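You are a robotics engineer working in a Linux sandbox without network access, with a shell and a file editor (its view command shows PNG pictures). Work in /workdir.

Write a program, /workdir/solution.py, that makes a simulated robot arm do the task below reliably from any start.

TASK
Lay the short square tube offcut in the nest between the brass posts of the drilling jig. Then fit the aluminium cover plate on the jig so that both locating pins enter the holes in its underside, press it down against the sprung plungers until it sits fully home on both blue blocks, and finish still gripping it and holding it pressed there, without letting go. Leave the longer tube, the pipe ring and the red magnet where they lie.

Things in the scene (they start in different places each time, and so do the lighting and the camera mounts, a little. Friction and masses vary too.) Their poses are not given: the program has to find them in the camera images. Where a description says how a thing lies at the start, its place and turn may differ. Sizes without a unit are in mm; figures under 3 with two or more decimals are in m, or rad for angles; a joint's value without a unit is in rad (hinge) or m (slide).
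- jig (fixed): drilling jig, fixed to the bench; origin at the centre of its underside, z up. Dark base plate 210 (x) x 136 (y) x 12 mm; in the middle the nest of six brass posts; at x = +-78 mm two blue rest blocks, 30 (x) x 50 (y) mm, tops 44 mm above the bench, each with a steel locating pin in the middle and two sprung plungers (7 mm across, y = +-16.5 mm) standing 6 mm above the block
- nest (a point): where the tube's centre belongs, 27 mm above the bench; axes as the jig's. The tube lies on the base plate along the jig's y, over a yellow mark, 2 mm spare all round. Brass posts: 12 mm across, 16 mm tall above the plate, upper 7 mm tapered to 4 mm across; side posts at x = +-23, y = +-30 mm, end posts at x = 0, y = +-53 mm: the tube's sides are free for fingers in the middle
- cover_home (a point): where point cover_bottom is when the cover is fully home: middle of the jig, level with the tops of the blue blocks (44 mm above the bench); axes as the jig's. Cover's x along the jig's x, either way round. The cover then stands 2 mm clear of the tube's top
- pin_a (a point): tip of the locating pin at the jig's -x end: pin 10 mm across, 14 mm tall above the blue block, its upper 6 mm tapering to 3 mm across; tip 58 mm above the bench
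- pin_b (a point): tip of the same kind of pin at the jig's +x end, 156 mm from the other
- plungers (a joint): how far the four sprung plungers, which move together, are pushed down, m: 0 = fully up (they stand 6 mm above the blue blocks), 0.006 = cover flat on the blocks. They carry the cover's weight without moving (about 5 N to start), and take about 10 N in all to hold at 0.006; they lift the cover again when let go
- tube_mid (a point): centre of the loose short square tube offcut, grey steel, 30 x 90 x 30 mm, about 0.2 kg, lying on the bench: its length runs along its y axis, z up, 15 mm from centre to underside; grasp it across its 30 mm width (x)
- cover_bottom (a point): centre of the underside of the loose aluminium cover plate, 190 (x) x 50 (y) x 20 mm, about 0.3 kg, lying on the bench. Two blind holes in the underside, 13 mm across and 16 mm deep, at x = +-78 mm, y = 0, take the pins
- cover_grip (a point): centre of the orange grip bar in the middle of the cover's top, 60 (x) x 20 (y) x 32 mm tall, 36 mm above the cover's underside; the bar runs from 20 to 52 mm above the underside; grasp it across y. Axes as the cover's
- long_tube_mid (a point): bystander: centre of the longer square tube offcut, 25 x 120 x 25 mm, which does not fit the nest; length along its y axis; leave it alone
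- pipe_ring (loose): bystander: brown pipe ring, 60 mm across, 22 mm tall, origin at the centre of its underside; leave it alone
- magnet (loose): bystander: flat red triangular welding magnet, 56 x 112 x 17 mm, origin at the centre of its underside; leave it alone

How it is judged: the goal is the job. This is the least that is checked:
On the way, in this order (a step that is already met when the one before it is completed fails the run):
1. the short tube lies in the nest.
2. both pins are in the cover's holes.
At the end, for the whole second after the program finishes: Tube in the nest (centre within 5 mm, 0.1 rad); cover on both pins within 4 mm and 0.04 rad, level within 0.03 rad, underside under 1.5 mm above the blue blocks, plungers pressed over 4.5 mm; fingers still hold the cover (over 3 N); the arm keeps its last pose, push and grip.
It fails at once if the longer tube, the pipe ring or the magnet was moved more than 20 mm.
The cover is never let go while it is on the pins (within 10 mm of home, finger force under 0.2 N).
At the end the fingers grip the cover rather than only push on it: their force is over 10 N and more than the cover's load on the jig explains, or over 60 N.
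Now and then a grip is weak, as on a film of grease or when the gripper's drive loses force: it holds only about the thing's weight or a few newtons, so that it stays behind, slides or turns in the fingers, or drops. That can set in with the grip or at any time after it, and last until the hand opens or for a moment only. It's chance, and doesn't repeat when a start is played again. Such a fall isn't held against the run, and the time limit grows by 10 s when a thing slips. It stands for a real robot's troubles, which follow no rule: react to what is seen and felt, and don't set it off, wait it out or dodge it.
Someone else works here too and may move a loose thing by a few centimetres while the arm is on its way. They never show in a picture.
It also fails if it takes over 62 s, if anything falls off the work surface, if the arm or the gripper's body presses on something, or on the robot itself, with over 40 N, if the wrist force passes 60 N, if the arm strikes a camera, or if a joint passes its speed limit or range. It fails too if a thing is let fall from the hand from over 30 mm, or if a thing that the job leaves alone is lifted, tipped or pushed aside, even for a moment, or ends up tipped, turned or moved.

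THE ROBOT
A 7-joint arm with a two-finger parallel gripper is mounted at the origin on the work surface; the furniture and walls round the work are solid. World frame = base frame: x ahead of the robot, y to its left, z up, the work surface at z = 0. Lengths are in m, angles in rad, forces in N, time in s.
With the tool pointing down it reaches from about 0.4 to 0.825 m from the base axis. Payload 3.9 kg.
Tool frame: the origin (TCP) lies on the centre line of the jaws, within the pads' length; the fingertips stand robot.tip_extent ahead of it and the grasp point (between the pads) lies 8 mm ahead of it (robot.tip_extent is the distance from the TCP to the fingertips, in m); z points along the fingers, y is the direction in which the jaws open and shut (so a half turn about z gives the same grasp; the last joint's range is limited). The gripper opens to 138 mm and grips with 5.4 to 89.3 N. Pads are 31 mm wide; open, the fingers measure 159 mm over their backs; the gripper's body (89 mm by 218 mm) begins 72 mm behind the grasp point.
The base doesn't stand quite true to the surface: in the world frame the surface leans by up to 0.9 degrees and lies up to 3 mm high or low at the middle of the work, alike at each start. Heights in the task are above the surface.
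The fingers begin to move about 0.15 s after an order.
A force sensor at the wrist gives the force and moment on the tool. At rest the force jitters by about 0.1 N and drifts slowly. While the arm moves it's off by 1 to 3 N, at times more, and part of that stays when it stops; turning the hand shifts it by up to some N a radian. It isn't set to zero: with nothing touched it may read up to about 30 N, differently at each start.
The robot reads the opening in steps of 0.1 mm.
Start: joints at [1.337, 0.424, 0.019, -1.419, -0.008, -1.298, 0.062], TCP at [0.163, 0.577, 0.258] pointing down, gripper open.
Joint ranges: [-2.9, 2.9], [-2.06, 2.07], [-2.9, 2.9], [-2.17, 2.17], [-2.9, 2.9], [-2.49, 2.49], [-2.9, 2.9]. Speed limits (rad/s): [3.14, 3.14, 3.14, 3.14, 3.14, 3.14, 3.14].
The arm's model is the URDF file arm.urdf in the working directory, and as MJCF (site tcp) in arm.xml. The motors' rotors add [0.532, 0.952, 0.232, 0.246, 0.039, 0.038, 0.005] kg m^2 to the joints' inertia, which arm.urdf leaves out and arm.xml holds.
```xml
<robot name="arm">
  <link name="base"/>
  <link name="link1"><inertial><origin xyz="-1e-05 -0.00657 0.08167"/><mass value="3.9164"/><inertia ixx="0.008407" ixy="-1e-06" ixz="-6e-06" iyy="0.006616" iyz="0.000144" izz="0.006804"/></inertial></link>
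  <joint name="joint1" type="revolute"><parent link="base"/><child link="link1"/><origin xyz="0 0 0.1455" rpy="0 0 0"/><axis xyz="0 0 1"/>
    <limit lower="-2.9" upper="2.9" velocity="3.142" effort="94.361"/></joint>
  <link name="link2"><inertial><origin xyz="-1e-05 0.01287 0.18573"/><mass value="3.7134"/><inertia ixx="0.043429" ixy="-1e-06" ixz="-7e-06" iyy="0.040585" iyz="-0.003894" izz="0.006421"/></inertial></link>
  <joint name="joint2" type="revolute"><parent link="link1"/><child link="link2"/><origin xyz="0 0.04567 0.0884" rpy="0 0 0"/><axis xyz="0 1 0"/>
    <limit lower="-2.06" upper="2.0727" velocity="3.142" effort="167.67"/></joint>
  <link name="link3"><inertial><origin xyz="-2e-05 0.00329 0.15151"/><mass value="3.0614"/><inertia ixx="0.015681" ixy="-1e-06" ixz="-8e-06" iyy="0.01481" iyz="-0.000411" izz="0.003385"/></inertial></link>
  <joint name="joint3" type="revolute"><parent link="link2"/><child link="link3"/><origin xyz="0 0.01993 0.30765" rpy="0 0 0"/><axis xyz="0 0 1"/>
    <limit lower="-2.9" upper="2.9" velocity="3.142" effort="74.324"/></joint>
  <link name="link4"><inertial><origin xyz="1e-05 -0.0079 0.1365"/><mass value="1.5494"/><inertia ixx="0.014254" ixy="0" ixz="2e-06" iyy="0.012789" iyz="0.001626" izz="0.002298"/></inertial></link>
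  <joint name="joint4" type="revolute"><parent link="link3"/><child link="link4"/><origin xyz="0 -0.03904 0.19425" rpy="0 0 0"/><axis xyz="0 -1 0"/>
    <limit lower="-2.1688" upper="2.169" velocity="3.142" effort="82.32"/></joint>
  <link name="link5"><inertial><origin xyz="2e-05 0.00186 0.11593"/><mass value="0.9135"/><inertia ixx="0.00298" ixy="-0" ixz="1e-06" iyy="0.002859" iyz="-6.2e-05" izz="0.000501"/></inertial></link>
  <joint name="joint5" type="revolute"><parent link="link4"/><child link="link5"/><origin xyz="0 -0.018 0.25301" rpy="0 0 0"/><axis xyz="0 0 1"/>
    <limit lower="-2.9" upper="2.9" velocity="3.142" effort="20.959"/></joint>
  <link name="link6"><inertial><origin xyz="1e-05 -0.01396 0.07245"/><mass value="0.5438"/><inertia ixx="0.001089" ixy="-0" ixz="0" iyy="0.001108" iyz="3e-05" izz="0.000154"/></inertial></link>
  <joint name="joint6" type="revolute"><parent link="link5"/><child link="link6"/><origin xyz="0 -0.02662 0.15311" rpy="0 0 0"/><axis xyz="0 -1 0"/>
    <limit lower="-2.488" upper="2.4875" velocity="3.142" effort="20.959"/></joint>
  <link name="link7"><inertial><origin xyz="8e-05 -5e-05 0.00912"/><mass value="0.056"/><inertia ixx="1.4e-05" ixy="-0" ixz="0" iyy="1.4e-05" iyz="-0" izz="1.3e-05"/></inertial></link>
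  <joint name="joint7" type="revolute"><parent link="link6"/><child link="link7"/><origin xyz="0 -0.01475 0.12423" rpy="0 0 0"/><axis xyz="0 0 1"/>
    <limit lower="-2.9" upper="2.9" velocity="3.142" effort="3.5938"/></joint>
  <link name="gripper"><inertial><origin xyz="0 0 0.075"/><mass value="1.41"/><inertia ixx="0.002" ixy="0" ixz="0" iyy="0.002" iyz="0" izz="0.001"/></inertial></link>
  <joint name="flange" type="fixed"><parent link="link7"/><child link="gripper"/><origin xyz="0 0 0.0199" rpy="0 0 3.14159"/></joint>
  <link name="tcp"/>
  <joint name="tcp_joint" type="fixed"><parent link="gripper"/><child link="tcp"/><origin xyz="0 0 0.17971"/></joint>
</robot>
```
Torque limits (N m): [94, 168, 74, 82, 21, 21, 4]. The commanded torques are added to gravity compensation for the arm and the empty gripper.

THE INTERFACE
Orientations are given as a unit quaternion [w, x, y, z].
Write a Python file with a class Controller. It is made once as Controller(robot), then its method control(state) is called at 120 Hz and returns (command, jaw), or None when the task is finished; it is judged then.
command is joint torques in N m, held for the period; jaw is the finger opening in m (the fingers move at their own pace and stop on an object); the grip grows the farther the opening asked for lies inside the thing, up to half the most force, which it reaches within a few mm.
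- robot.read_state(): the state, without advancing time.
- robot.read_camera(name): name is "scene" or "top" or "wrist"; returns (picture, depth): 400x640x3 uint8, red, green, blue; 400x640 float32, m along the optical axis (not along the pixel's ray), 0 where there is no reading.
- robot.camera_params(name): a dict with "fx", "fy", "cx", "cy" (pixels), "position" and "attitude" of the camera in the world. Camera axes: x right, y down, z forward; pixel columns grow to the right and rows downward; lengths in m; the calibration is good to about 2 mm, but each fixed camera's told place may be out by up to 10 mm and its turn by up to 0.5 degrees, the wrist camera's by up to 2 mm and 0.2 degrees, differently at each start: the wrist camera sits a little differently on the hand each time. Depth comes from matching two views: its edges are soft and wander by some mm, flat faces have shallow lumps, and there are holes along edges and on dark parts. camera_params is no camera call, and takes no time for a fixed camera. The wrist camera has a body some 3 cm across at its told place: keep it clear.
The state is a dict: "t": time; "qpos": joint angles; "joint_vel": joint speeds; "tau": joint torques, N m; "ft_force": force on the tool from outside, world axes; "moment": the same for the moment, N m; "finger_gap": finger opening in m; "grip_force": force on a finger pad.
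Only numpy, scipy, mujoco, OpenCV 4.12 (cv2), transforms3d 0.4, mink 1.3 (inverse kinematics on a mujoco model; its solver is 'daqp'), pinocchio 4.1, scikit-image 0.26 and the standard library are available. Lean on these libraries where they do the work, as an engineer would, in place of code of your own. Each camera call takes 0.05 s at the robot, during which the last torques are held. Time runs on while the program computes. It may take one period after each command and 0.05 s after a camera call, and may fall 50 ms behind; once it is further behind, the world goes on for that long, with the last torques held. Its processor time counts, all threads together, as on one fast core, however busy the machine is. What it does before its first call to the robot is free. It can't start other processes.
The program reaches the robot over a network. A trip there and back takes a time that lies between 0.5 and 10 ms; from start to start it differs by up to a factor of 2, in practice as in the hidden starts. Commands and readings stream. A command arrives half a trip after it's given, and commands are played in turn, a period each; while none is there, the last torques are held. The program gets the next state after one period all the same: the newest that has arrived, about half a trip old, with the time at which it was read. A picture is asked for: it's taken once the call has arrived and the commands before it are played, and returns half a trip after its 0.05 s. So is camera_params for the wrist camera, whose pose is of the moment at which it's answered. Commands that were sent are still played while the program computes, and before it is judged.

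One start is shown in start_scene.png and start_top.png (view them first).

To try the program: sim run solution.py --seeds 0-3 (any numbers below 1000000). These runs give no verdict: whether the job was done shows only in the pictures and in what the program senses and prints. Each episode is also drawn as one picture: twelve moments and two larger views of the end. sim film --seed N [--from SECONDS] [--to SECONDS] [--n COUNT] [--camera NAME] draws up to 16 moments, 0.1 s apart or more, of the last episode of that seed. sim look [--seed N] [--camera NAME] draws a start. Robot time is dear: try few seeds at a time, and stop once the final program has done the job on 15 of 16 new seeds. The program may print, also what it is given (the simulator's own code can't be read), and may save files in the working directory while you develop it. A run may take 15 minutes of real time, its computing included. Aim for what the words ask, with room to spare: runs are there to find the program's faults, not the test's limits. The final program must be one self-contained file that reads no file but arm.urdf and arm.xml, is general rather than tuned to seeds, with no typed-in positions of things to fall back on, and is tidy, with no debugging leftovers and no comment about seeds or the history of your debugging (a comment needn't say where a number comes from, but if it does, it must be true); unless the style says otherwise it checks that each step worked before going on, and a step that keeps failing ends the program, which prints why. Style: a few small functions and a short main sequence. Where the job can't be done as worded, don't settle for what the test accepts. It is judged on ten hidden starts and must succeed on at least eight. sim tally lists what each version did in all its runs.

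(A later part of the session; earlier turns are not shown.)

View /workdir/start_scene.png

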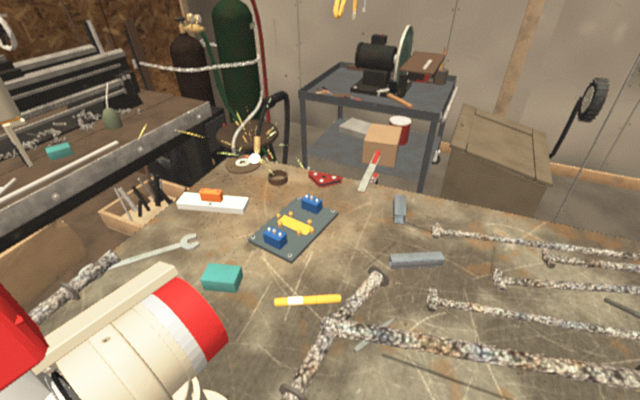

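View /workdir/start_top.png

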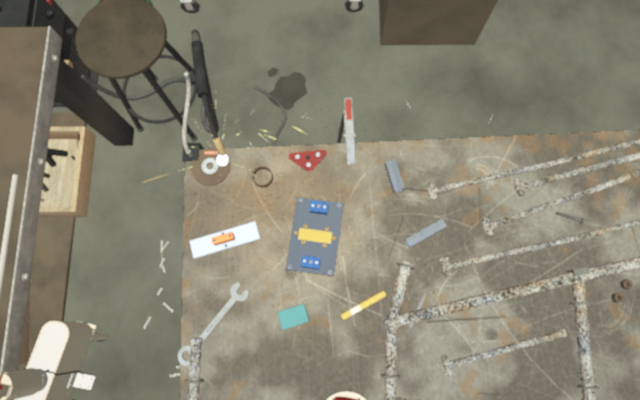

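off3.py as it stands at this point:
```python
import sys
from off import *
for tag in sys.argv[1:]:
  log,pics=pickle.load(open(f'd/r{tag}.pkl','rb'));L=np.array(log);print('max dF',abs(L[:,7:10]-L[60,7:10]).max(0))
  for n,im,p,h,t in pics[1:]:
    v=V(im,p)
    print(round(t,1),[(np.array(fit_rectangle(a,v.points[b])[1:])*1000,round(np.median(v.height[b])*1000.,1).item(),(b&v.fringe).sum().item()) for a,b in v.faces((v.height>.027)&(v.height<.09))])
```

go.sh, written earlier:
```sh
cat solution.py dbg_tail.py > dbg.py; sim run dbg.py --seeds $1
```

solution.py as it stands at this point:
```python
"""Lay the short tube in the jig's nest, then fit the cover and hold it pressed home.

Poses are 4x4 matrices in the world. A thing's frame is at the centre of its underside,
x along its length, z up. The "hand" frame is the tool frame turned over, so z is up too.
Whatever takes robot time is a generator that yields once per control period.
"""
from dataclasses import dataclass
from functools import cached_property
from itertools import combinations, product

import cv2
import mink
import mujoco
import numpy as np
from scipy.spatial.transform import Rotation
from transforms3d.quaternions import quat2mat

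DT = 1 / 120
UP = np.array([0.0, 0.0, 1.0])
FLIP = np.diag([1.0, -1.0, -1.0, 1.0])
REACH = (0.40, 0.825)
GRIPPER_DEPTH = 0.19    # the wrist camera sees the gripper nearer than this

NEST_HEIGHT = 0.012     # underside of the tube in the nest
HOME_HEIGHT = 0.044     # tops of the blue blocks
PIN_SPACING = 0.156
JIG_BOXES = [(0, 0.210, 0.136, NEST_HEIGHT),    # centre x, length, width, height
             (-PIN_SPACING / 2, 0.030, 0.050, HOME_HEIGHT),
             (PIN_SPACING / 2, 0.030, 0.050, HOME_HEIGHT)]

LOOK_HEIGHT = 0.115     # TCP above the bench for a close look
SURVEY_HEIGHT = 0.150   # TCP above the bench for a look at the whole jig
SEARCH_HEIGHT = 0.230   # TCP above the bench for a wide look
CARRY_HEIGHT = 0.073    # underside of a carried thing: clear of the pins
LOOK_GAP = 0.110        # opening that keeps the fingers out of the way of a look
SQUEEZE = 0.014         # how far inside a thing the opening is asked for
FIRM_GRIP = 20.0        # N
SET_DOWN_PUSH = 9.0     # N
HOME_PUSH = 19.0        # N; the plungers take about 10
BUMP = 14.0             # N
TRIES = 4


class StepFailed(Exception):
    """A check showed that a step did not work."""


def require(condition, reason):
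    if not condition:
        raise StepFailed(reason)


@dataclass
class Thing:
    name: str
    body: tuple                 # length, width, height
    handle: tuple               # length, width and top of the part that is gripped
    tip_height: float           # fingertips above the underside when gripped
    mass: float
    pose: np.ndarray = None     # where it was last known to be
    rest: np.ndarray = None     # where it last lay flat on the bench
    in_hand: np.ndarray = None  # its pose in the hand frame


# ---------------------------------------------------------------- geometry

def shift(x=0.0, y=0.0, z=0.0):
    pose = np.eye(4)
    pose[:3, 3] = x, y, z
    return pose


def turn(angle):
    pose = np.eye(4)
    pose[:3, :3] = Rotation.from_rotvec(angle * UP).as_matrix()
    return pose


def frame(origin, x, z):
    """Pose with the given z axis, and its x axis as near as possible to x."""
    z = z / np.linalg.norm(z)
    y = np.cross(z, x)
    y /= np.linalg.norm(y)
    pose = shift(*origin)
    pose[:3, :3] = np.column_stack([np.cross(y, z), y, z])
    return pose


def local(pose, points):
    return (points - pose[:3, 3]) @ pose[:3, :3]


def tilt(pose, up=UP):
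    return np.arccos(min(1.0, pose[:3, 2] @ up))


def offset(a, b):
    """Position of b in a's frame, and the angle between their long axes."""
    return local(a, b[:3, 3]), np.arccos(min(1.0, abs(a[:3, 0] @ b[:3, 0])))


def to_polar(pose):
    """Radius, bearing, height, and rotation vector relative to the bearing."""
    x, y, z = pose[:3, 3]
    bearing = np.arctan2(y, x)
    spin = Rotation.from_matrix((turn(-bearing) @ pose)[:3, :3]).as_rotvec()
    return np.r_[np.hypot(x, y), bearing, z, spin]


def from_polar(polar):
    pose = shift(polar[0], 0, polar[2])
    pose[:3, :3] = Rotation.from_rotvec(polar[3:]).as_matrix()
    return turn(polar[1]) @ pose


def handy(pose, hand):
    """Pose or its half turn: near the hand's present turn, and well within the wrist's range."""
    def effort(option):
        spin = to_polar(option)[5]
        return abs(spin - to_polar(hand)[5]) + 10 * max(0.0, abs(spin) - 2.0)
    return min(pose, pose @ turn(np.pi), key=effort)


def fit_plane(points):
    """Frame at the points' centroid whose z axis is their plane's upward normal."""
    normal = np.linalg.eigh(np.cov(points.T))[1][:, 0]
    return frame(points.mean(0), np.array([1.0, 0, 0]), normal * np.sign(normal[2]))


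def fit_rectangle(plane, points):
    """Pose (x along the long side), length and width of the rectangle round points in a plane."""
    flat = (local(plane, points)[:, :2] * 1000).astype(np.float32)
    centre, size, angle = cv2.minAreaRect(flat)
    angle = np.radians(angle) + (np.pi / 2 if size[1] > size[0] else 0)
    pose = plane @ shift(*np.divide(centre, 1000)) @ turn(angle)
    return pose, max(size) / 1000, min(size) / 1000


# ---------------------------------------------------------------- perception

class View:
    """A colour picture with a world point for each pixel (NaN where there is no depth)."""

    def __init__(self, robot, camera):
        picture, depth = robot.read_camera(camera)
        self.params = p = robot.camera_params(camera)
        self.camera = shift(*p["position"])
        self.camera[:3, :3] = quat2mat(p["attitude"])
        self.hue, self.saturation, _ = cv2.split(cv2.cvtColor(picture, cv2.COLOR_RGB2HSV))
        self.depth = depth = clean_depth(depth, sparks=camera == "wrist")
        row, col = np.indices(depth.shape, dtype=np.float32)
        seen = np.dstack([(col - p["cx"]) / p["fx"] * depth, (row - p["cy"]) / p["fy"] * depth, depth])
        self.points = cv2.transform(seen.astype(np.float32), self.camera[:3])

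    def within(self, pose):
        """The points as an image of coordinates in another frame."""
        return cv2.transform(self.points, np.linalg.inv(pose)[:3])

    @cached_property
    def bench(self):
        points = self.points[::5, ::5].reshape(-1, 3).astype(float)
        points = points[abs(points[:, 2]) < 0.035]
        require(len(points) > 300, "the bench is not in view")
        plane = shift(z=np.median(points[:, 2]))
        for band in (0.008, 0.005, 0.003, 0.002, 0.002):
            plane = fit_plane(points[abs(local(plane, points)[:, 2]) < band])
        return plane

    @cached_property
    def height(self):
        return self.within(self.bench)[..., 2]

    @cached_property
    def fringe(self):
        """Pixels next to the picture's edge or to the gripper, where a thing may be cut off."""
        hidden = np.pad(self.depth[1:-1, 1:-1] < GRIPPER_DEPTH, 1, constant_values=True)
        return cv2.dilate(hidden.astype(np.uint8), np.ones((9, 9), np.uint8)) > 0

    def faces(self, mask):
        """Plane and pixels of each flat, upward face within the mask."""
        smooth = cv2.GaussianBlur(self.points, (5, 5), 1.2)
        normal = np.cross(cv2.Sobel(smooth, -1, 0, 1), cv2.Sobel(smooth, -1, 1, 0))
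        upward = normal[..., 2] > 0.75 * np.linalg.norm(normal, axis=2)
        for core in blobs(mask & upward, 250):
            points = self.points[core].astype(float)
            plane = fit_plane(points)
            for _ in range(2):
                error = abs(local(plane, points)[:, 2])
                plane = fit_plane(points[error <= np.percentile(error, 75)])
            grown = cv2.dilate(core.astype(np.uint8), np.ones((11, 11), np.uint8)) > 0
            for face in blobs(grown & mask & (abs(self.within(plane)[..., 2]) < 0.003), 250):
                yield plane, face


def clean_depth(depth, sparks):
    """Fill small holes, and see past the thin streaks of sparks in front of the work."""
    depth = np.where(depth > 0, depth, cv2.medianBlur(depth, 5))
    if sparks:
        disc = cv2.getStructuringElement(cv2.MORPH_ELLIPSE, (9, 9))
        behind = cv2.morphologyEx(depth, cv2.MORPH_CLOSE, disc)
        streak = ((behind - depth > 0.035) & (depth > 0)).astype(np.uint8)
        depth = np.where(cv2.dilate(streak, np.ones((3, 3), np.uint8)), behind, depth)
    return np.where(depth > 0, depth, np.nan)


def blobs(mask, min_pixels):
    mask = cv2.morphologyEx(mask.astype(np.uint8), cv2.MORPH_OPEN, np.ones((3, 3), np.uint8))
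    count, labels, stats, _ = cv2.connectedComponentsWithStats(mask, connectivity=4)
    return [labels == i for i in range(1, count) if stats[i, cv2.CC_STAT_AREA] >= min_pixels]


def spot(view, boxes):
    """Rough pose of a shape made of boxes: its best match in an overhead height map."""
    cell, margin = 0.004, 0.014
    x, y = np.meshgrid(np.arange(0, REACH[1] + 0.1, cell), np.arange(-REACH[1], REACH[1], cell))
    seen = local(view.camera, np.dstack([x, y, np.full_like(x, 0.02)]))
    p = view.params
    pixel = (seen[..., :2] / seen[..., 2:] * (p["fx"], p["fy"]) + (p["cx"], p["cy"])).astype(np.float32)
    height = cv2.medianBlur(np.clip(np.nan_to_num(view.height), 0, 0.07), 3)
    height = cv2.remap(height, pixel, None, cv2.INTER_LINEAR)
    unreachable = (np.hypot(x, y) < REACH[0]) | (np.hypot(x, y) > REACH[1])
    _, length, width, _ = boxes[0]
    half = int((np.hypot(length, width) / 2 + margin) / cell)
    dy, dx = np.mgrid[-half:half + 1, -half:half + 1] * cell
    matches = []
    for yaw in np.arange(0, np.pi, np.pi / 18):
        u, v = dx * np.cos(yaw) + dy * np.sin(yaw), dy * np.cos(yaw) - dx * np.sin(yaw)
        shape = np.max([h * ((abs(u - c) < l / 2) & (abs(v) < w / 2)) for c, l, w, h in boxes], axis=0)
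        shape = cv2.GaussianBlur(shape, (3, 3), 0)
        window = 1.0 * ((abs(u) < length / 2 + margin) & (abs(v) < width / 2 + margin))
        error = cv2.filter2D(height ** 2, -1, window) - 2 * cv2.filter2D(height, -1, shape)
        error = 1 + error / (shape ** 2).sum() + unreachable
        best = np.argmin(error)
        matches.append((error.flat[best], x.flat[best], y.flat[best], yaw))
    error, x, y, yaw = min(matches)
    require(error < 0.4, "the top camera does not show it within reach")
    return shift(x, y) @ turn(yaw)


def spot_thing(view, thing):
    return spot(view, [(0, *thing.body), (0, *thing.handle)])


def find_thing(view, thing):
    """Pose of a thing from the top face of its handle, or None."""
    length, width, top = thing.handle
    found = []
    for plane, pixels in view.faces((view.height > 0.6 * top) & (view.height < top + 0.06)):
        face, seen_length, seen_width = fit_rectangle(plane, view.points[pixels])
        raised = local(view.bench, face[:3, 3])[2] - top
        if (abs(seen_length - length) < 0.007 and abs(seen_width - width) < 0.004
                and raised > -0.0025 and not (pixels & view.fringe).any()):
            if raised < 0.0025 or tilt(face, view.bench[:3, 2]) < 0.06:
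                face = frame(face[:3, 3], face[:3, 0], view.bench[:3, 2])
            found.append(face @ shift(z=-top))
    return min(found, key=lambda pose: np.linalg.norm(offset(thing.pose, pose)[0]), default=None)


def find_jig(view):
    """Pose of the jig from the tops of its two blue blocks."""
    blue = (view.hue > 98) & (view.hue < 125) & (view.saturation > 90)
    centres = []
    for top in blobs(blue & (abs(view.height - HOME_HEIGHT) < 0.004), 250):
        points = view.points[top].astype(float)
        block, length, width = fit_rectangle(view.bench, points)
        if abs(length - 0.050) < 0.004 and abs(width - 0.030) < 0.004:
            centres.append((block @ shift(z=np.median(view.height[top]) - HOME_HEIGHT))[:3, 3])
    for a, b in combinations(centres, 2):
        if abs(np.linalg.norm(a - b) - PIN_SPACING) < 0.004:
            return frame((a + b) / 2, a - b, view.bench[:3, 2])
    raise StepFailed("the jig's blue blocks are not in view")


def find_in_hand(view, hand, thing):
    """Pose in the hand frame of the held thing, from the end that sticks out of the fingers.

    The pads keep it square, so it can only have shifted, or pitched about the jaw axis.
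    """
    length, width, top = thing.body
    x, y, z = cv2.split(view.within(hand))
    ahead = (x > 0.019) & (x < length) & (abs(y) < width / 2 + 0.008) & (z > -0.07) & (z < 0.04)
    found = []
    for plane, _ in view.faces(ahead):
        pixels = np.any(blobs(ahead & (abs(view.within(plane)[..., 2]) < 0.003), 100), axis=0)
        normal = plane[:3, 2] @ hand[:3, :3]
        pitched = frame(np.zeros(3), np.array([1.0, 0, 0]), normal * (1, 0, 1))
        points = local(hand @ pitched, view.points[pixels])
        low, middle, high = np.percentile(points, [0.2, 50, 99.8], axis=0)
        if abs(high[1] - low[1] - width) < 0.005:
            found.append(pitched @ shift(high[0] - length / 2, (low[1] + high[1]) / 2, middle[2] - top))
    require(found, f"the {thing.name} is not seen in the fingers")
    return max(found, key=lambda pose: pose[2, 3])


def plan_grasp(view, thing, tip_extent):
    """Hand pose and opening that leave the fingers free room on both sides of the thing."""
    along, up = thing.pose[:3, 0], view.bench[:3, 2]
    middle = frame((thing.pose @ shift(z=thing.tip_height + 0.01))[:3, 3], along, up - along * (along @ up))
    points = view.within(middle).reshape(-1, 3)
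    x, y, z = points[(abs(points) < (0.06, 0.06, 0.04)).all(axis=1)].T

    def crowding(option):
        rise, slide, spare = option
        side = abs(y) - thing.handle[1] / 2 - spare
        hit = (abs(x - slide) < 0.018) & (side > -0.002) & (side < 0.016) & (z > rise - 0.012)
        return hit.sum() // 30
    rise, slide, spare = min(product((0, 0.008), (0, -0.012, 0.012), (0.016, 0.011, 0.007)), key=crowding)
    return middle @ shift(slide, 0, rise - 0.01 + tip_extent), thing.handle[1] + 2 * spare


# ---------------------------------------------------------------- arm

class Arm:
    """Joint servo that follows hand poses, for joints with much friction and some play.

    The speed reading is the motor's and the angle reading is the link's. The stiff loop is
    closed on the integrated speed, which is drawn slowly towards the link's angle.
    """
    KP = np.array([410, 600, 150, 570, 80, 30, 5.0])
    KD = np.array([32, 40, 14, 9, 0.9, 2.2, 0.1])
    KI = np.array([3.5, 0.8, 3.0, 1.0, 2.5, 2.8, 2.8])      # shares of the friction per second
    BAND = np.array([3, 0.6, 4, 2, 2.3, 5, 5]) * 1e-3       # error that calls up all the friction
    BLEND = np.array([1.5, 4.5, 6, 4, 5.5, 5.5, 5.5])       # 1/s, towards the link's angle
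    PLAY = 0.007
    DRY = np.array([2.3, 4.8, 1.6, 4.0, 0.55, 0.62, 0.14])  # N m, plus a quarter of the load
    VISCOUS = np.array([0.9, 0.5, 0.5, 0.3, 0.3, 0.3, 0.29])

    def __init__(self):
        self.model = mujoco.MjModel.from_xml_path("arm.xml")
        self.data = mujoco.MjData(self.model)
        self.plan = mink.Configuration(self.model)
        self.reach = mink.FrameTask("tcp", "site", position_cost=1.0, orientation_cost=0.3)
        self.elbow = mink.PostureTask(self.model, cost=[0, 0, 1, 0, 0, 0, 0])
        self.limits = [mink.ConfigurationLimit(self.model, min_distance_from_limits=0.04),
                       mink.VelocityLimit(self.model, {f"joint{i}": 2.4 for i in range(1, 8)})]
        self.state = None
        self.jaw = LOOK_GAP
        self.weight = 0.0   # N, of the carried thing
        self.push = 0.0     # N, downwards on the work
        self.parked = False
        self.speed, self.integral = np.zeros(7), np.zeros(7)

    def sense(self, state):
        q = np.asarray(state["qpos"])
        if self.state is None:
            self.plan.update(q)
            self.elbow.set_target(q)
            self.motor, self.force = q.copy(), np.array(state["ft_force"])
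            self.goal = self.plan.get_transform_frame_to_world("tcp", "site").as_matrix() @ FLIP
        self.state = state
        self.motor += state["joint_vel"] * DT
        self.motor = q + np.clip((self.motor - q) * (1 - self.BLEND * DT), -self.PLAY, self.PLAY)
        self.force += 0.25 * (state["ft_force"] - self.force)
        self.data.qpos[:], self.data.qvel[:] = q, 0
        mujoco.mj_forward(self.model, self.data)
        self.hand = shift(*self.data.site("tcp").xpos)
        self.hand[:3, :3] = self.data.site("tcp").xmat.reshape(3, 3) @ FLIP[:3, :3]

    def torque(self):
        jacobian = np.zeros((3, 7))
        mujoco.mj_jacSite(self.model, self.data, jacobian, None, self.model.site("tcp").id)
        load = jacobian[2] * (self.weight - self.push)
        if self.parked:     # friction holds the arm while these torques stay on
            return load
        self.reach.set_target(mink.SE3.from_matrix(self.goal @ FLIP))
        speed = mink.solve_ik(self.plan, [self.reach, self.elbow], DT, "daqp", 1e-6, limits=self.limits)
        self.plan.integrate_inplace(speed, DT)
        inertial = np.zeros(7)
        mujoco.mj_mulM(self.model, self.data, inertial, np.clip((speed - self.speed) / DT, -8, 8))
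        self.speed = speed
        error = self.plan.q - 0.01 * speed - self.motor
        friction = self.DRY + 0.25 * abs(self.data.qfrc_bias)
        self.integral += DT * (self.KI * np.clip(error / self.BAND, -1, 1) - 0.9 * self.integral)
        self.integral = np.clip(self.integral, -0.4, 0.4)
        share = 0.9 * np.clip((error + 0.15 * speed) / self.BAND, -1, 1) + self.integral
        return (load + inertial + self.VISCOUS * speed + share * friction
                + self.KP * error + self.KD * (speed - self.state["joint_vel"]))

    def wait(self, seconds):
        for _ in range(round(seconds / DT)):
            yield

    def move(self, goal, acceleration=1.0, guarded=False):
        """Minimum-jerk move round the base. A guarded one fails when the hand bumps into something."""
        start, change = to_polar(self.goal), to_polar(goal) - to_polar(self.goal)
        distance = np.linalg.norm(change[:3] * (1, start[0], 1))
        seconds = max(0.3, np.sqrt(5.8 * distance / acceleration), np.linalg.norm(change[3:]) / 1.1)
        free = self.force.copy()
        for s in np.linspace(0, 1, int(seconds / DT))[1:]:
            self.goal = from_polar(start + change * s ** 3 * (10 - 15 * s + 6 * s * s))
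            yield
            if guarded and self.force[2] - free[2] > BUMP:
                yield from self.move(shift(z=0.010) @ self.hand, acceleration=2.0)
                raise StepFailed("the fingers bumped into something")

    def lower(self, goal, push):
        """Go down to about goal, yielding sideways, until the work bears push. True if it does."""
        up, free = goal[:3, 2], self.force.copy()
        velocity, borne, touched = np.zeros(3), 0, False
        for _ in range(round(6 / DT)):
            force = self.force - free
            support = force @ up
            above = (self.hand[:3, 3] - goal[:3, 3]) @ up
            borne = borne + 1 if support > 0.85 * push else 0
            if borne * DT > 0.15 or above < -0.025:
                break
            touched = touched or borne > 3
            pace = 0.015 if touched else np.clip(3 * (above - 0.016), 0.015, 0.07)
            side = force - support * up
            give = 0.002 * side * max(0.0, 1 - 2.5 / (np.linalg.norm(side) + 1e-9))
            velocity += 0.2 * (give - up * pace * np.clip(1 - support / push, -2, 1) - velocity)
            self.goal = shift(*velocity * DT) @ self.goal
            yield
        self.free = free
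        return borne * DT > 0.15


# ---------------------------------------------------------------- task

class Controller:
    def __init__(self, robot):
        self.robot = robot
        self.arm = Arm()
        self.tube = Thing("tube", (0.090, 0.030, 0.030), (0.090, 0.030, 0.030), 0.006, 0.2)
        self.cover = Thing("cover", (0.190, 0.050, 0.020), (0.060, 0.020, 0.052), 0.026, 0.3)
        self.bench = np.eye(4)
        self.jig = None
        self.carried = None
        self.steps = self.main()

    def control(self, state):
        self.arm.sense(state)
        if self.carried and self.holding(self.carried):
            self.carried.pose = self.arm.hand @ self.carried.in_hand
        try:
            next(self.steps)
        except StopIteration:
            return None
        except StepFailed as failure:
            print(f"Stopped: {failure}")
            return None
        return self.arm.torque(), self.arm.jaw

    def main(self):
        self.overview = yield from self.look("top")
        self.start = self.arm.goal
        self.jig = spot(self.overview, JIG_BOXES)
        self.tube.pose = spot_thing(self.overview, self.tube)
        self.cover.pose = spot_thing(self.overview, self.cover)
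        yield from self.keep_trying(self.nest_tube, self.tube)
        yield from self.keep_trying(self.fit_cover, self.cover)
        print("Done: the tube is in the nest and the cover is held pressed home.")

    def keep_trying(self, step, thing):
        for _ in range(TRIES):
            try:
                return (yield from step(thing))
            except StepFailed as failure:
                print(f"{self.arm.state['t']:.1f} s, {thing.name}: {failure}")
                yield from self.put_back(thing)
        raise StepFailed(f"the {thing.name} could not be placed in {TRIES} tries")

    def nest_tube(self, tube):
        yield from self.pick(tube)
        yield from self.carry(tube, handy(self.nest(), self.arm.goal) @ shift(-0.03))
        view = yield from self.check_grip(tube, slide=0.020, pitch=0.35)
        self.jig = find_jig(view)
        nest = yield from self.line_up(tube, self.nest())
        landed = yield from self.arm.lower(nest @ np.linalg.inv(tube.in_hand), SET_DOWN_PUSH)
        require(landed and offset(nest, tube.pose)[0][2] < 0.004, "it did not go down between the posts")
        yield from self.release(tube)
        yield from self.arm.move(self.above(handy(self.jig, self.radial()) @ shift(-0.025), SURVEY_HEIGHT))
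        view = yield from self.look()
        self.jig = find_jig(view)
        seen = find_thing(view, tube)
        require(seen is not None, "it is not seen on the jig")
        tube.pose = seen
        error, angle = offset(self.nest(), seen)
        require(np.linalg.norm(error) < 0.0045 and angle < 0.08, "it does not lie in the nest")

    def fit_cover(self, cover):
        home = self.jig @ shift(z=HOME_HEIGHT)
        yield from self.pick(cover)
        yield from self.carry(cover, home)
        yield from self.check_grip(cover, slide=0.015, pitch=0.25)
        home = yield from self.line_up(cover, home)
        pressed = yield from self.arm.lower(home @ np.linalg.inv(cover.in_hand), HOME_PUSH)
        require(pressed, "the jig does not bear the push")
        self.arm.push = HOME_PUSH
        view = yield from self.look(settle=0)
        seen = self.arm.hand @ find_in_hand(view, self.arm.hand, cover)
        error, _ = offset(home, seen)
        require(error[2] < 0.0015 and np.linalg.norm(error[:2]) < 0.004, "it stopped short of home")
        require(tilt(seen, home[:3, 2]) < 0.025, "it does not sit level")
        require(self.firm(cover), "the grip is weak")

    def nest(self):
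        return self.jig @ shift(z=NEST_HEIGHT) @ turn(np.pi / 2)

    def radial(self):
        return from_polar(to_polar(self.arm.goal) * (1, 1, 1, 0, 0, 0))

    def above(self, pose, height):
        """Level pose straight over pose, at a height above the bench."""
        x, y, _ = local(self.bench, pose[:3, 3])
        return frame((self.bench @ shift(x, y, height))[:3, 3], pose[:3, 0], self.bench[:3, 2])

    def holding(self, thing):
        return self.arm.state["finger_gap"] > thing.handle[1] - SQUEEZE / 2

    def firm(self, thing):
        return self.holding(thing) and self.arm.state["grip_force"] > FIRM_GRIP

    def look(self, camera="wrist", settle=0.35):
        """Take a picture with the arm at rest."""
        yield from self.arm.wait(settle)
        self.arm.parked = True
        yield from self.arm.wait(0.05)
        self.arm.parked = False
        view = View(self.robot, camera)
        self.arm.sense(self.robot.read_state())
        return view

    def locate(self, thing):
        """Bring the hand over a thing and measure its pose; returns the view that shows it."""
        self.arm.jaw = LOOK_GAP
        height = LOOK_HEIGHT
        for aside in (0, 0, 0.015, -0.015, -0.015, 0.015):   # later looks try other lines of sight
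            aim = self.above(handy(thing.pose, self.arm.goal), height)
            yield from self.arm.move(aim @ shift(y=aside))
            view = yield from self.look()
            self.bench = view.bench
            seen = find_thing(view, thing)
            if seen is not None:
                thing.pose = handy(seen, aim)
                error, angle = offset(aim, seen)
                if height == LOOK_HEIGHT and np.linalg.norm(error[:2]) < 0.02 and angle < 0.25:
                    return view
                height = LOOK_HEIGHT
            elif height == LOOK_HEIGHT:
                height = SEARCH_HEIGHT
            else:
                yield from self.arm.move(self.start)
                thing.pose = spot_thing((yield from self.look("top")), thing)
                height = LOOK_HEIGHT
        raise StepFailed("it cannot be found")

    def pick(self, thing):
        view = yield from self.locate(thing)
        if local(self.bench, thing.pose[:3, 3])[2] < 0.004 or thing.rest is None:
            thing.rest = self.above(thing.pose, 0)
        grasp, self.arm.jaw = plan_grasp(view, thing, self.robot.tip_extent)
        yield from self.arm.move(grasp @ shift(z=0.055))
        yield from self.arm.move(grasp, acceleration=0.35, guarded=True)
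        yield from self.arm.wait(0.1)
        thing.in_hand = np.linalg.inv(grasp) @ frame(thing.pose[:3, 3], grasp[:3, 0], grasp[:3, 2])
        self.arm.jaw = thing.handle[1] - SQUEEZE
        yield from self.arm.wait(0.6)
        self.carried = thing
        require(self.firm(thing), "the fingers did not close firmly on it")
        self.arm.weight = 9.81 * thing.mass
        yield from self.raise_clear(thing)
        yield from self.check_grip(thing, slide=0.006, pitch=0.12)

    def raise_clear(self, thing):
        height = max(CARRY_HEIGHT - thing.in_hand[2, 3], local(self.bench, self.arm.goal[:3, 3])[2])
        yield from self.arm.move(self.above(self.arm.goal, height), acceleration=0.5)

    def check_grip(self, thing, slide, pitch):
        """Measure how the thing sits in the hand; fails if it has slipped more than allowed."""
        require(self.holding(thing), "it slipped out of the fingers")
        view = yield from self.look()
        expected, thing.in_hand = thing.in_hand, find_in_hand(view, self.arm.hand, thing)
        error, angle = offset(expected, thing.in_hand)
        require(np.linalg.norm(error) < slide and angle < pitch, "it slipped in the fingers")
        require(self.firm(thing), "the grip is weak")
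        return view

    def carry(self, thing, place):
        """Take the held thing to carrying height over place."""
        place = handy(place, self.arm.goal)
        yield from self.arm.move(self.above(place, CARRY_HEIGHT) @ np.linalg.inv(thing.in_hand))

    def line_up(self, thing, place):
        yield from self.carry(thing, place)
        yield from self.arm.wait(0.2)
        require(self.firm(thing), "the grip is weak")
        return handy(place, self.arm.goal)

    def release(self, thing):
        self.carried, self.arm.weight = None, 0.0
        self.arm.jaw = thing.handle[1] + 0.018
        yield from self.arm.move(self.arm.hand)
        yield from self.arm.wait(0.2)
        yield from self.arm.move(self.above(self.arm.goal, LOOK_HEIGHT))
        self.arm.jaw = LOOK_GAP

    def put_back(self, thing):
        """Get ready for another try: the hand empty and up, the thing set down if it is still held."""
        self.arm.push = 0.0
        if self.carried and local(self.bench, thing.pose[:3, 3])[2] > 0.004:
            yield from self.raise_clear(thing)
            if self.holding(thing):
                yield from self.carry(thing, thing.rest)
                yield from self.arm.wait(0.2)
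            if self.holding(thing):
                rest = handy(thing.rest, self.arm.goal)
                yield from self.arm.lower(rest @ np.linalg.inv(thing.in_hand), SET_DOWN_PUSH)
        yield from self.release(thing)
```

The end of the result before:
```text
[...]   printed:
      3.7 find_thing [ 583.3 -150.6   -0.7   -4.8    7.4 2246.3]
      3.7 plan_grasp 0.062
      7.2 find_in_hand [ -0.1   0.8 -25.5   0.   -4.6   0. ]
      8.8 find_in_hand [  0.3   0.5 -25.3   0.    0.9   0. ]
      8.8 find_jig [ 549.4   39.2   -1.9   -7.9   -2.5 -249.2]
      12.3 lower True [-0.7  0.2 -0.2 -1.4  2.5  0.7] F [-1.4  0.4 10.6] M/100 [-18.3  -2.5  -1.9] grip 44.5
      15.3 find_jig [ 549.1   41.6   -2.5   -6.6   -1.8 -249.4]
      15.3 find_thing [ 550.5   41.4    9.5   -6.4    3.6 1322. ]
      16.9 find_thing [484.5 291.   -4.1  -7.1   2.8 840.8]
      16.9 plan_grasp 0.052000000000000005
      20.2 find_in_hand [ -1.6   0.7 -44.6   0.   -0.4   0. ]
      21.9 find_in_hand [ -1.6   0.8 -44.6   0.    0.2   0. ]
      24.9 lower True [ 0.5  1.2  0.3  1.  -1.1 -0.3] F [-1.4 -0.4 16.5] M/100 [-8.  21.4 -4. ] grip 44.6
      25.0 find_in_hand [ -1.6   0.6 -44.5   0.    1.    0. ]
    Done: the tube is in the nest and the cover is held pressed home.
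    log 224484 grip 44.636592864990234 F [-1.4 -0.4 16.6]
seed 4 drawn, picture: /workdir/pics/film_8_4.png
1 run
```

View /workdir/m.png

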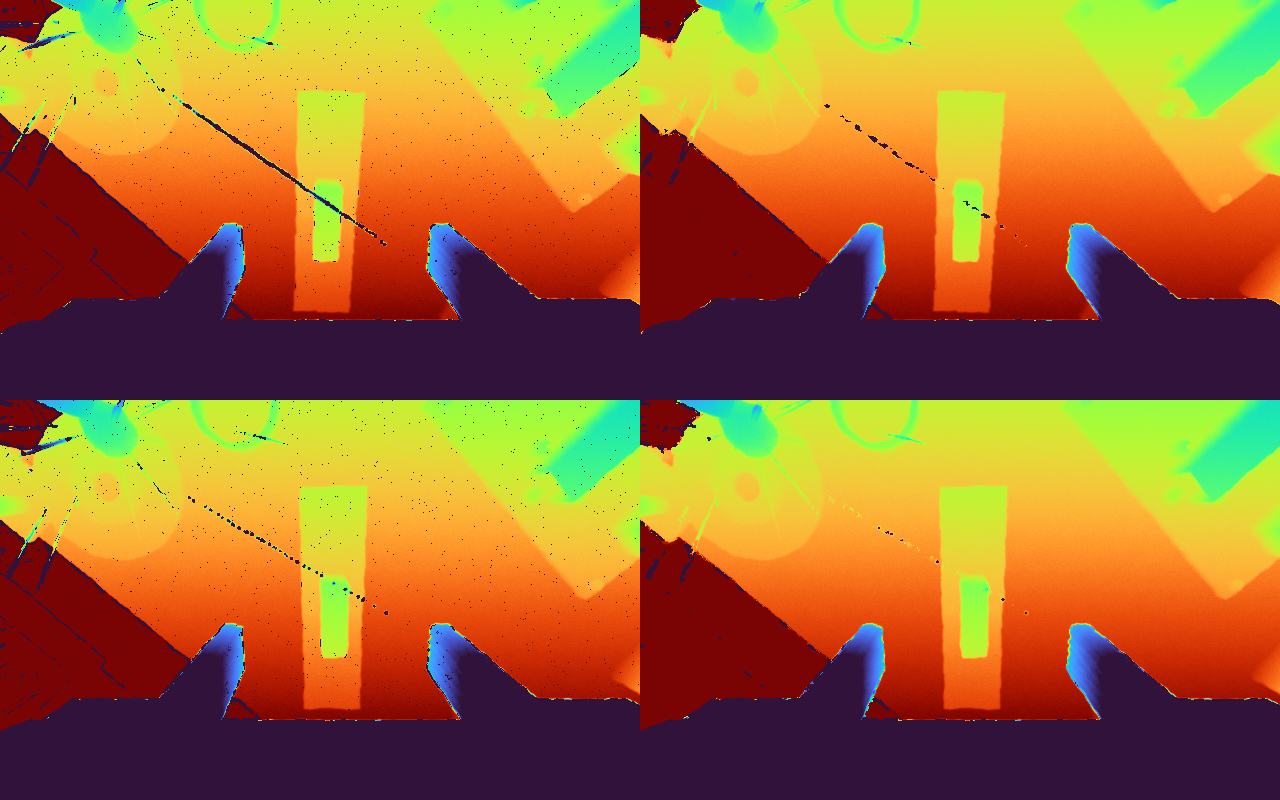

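```bash
cd /workdir; python - <<'E'
s=open('solution.py').read()
def rep(a,b):
    global s
    assert s.count(a)==1,a
    s=s.replace(a,b)
rep("((behind - depth > 0.035) & (depth > 0)).astype","(behind - depth > 0.035).astype")
rep('''        require(self.firm(cover), "the grip is weak")

    def nest''','''        yield from self.arm.park(0.4)
        require(self.arm.support() > PLUNGER_FORCE + 2, "the push has faded")
        require(self.firm(cover), "the grip is weak")

    def nest''')
rep('''HOME_PUSH = 19.0        # N; the plungers take about 10
''','''PLUNGER_FORCE = 10.0    # N, to hold the plungers fully down
HOME_PUSH = 19.0        # N
''')
rep('''        self.arm.parked = True
        yield from self.arm.wait(0.05)
        self.arm.parked = False
''','''        yield from self.arm.park(0.05)
''')
rep('''    def move(self, goal''','''    def park(self, seconds):
        """Give only the static load's torques, which are safe to leave on: friction does the rest."""
        self.parked = True
        yield from self.wait(seconds)
        self.parked = False

    def support(self):
        """Upward force on the hand since the last descent began."""
        return self.force[2] - self.free[2]

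    def move(self, goal''')
rep("        if self.parked:     # friction holds the arm while these torques stay on\n","        if self.parked:\n")
rep('''        free = self.force.copy()
        for s in''','''        self.free = self.force.copy()
        for s in''')
rep("self.force[2] - free[2] > BUMP","self.support() > BUMP")
rep("since the last descent began","since the last motion began")
rep("up, free = goal[:3, 2], self.force.copy()","up, self.free = goal[:3, 2], self.force.copy()")
rep("force = self.force - free","force = self.force - self.free")
rep("        self.free = free\n","")
rep("        self.state = None\n","        self.state = self.hand = self.goal = self.motor = self.force = self.free = None\n")
open('solution.py','w').write(s)
E
python off3.py 224395 | sed -n 7,9p; sh go.sh 5-8
```

```text
17.5 [(array([24.3, 23.6]), 37.900001525878906, 4), (array([72.8, 32.1]), 42.0, 279), (array([58.4, 19.5]), 52.099998474121094, 0)]
18.7 [(array([48.6, 29.8]), 44.20000076293945, 160), (array([89.9, 31.3]), 42.099998474121094, 0), (array([25.7, 21.9]), 37.79999923706055, 0), (array([49.2, 31.2]), 44.20000076293945, 0), (array([57.6, 17.8]), 52.0, 0), (array([73.6, 50.9]), 35.0, 0)]
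20.0 [(array([64.3, 31.7]), 42.099998474121094, 298), (array([25.2, 22.2]), 37.79999923706055, 2), (array([58.1, 18. ]), 52.0, 0)]
seed 5: ran (26.62 s, 0.55 s of it while the program computed)
  peaks (forces smoothed over 0.04 s; joint_speed as a share of its limit): {'wrist_N': 33.79, 'joint_speed': 0.67}
  printed:
      3.7 find_thing [ 674.8 -122.9    0.5   -7.2    5.7 1377.3]
      3.7 plan_grasp 0.062
      7.2 find_in_hand [ -0.9   0.1 -25.3   0.    1.9   0. ]
      9.0 find_in_hand [ -0.8  -0.1 -25.2   0.   -2.4   0. ]
      9.0 find_jig [ 498.2   89.8   -1.5   -2.    12.3 3012.7]
      12.3 lower True [-0.9  0.3  0.  -0.9  0.6  1.9] F [-1.3  0.3 11.8] M/100 [-28.6 -49.9  -0.7] grip 44.6
      15.3 find_jig [ 499.9   91.    -1.3   -7.9   -2.1 -131.2]
      15.3 find_thing [ 500.9   91.7   10.7   -7.7    4.4 1433.5]
      16.9 find_thing [ 446.3  322.9   -3.    -3.1   11.  2873.2]
      16.9 plan_grasp 0.052000000000000005
      20.2 find_in_hand [ -0.5  -0.2 -45.2   0.   -2.    0. ]
      21.9 find_in_hand [ -0.4  -0.2 -45.3   0.   -3.6   0. ]
      24.8 lower True [-0.   0.8 -0.2  1.1 -0.2  1.5] F [-2.3 -0.4 17.3] M/100 [-16.4  26.6   1.2] grip 44.6
      24.9 find_in_hand [ -0.4  -0.1 -45.    0.   -3.4   0. ]
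    Done: the tube is in the nest and the cover is held pressed home.
    log 224537 grip 44.642354249954224 F [-2.3 -0.5 17.2]
seed 6: ran (28.32 s, 0.57 s of it while the program computed)
  peaks (forces smoothed over 0.04 s; joint_speed as a share of its limit): {'wrist_N': 34.2, 'joint_speed': 0.67}
  printed:
      3.7 find_thing [ 665.2 -121.     1.9   -7.     5.1 1819.2]
      3.7 plan_grasp 0.062
      7.2 find_in_hand [ -0.3  -0.4 -25.1   0.   -1.7   0. ]
      8.8 find_in_hand [ -0.4   0.2 -25.    0.   -5.    0. ]
      8.8 find_jig [482.3  21.9   0.7  -7.1  -2.5 -76.3]
      13.5 lower True [-0.8  0.2 -7.8 -1.5  0.8  2.4] F [-1.1  0.2  9.5] M/100 [-2.6  3.6 -4. ] grip 24.9
      16.5 find_jig [482.4  21.4   0.5  -6.5  -1.5 -69.8]
      16.5 find_thing [ 480.5   22.9   12.6   -6.2    3.9 1491.3]
      18.2 find_thing [ 528.4  339.    -1.8   -0.8    9.2 3043.2]
      18.2 plan_grasp 0.052000000000000005
      21.5 find_in_hand [  0.   -0.2 -44.9   0.   -2.4   0. ]
      23.4 find_in_hand [  0.    0.  -44.8   0.   -2.2   0. ]
      26.5 lower True [0.2 0.5 0.2 0.9 0.3 0.2] F [-1.1  0.3 17.9] M/100 [-5.6 35.8 -0.5] grip 44.6
      26.6 find_in_hand [  0.   -0.1 -44.7   0.   -2.1   0. ]
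    Done: the tube is in the nest and the cover is held pressed home.
    log 224545 grip 44.64661717414856 F [-1.1  0.3 17.8]
seed 7: ran (30.29 s, 0.57 s of it while the program computed)
  peaks (forces smoothed over 0.04 s; joint_speed as a share of its limit): {'wrist_N': 33.9, 'joint_speed': 0.67}
  printed:
      3.8 find_thing [ 498.1 -152.6    1.9   -6.1    3.9 1358.3]
      3.8 plan_grasp 0.062
      7.2 find_in_hand [ -1.4   1.5 -25.3   0.   -1.6   0. ]
      8.7 find_in_hand [ -1.6   1.1 -25.1   0.    3.    0. ]
      8.7 find_jig [ 506.2   -6.7    0.6   -1.2    9.3 2978.8]
      11.9 lower True [-0.   0.   2.9  0.3  1.1  4.8] F [-2.4 -0.4 12.2] M/100 [-48.5  65.7   7.1] grip 44.7
      14.9 find_jig [ 505.6   -4.9    0.5   -8.     0.1 -161.6]
      14.9 find_thing [ 505.    -5.8   12.6   -6.1    6.2 1414.9]
      16.7 find_thing [ 510.9  237.9   -0.9   -3.7    5.9 1919.2]
      16.7 plan_grasp 0.052000000000000005
    18.6 s, cover: the fingers did not close firmly on it
      20.5 find_thing [ 511.4  237.3   -1.    -4.4    6.3 1924.3]
      20.5 plan_grasp 0.052000000000000005
      23.8 find_in_hand [  0.    1.1 -44.9   0.   -1.5   0. ]
      25.6 find_in_hand [  0.1   1.1 -44.7   0.    0.1   0. ]
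      28.5 lower True [-0.2  0.5  0.1  1.7  0.5  2. ] F [-1.4  0.4 16.7] M/100 [-3.5 27.6  2.5] grip 44.7
      28.6 find_in_hand [  0.    1.1 -44.6   0.   -0.2   0. ]
    Done: the tube is in the nest and the cover is held pressed home.
    log 224542 grip 44.65066194534302 F [-1.3  0.3 16.5]
seed 8: ran (26.87 s, 0.54 s of it while the program computed)
  peaks (forces smoothed over 0.04 s; joint_speed as a share of its limit): {'wrist_N': 34.15, 'joint_speed': 0.67}; upsets: ['tube was moved 16 mm at 2.5 s']
  printed:
      3.7 find_thing [ 665.7 -109.6    1.4   -8.7    1.6 1158.7]
      4.5 find_thing [ 666.5 -108.7    1.3   -8.9    1.6 1176.2]
      4.5 plan_grasp 0.062
      8.0 find_in_hand [  0.2   1.5 -25.3   0.   -7.3   0. ]
      9.5 find_in_hand [  0.2   0.9 -25.2   0.   -6.1   0. ]
      9.5 find_jig [  501.6    62.5    -0.3     3.3   -10.5 -2969.5]
      12.8 lower True [-0.7  0.1  0.1 -0.2  0.5  2. ] F [-1.4 -0.3 12.2] M/100 [ 47.  -56.    6.4] grip 44.7
      15.8 find_jig [501.9  64.1  -0.4  -9.3  -0.9 168.4]
      15.8 find_thing [ 501.6   63.5   11.8   -8.2    6.8 1740.1]
      17.4 find_thing [ 612.9  204.7   -1.    -3.3   13.  2807.6]
      17.4 plan_grasp 0.052000000000000005
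      20.6 find_in_hand [ -3.1   0.9 -45.2   0.    4.1   0. ]
      22.1 find_in_hand [ -3.    1.3 -45.2   0.    3.2   0. ]
      25.1 lower True [ 0.1 -0.7  0.2 -0.4  1.  -3.3] F [-1.6 -0.1 17.3] M/100 [14.9 31.7 -2.4] grip 44.6
      25.2 find_in_hand [ -3.1   1.  -45.1   0.    2.9   0. ]
    Done: the tube is in the nest and the cover is held pressed home.
    log 224538 grip 44.610130190849304 F [-1.7 -0.2 17.1]
seed 5 drawn, picture: /workdir/pics/film_12_5.png
seed 6 drawn, picture: /workdir/pics/film_12_6.png
seed 7 drawn, picture: /workdir/pics/film_12_7.png
seed 8 drawn, picture: /workdir/pics/film_12_8.png
4 run
```

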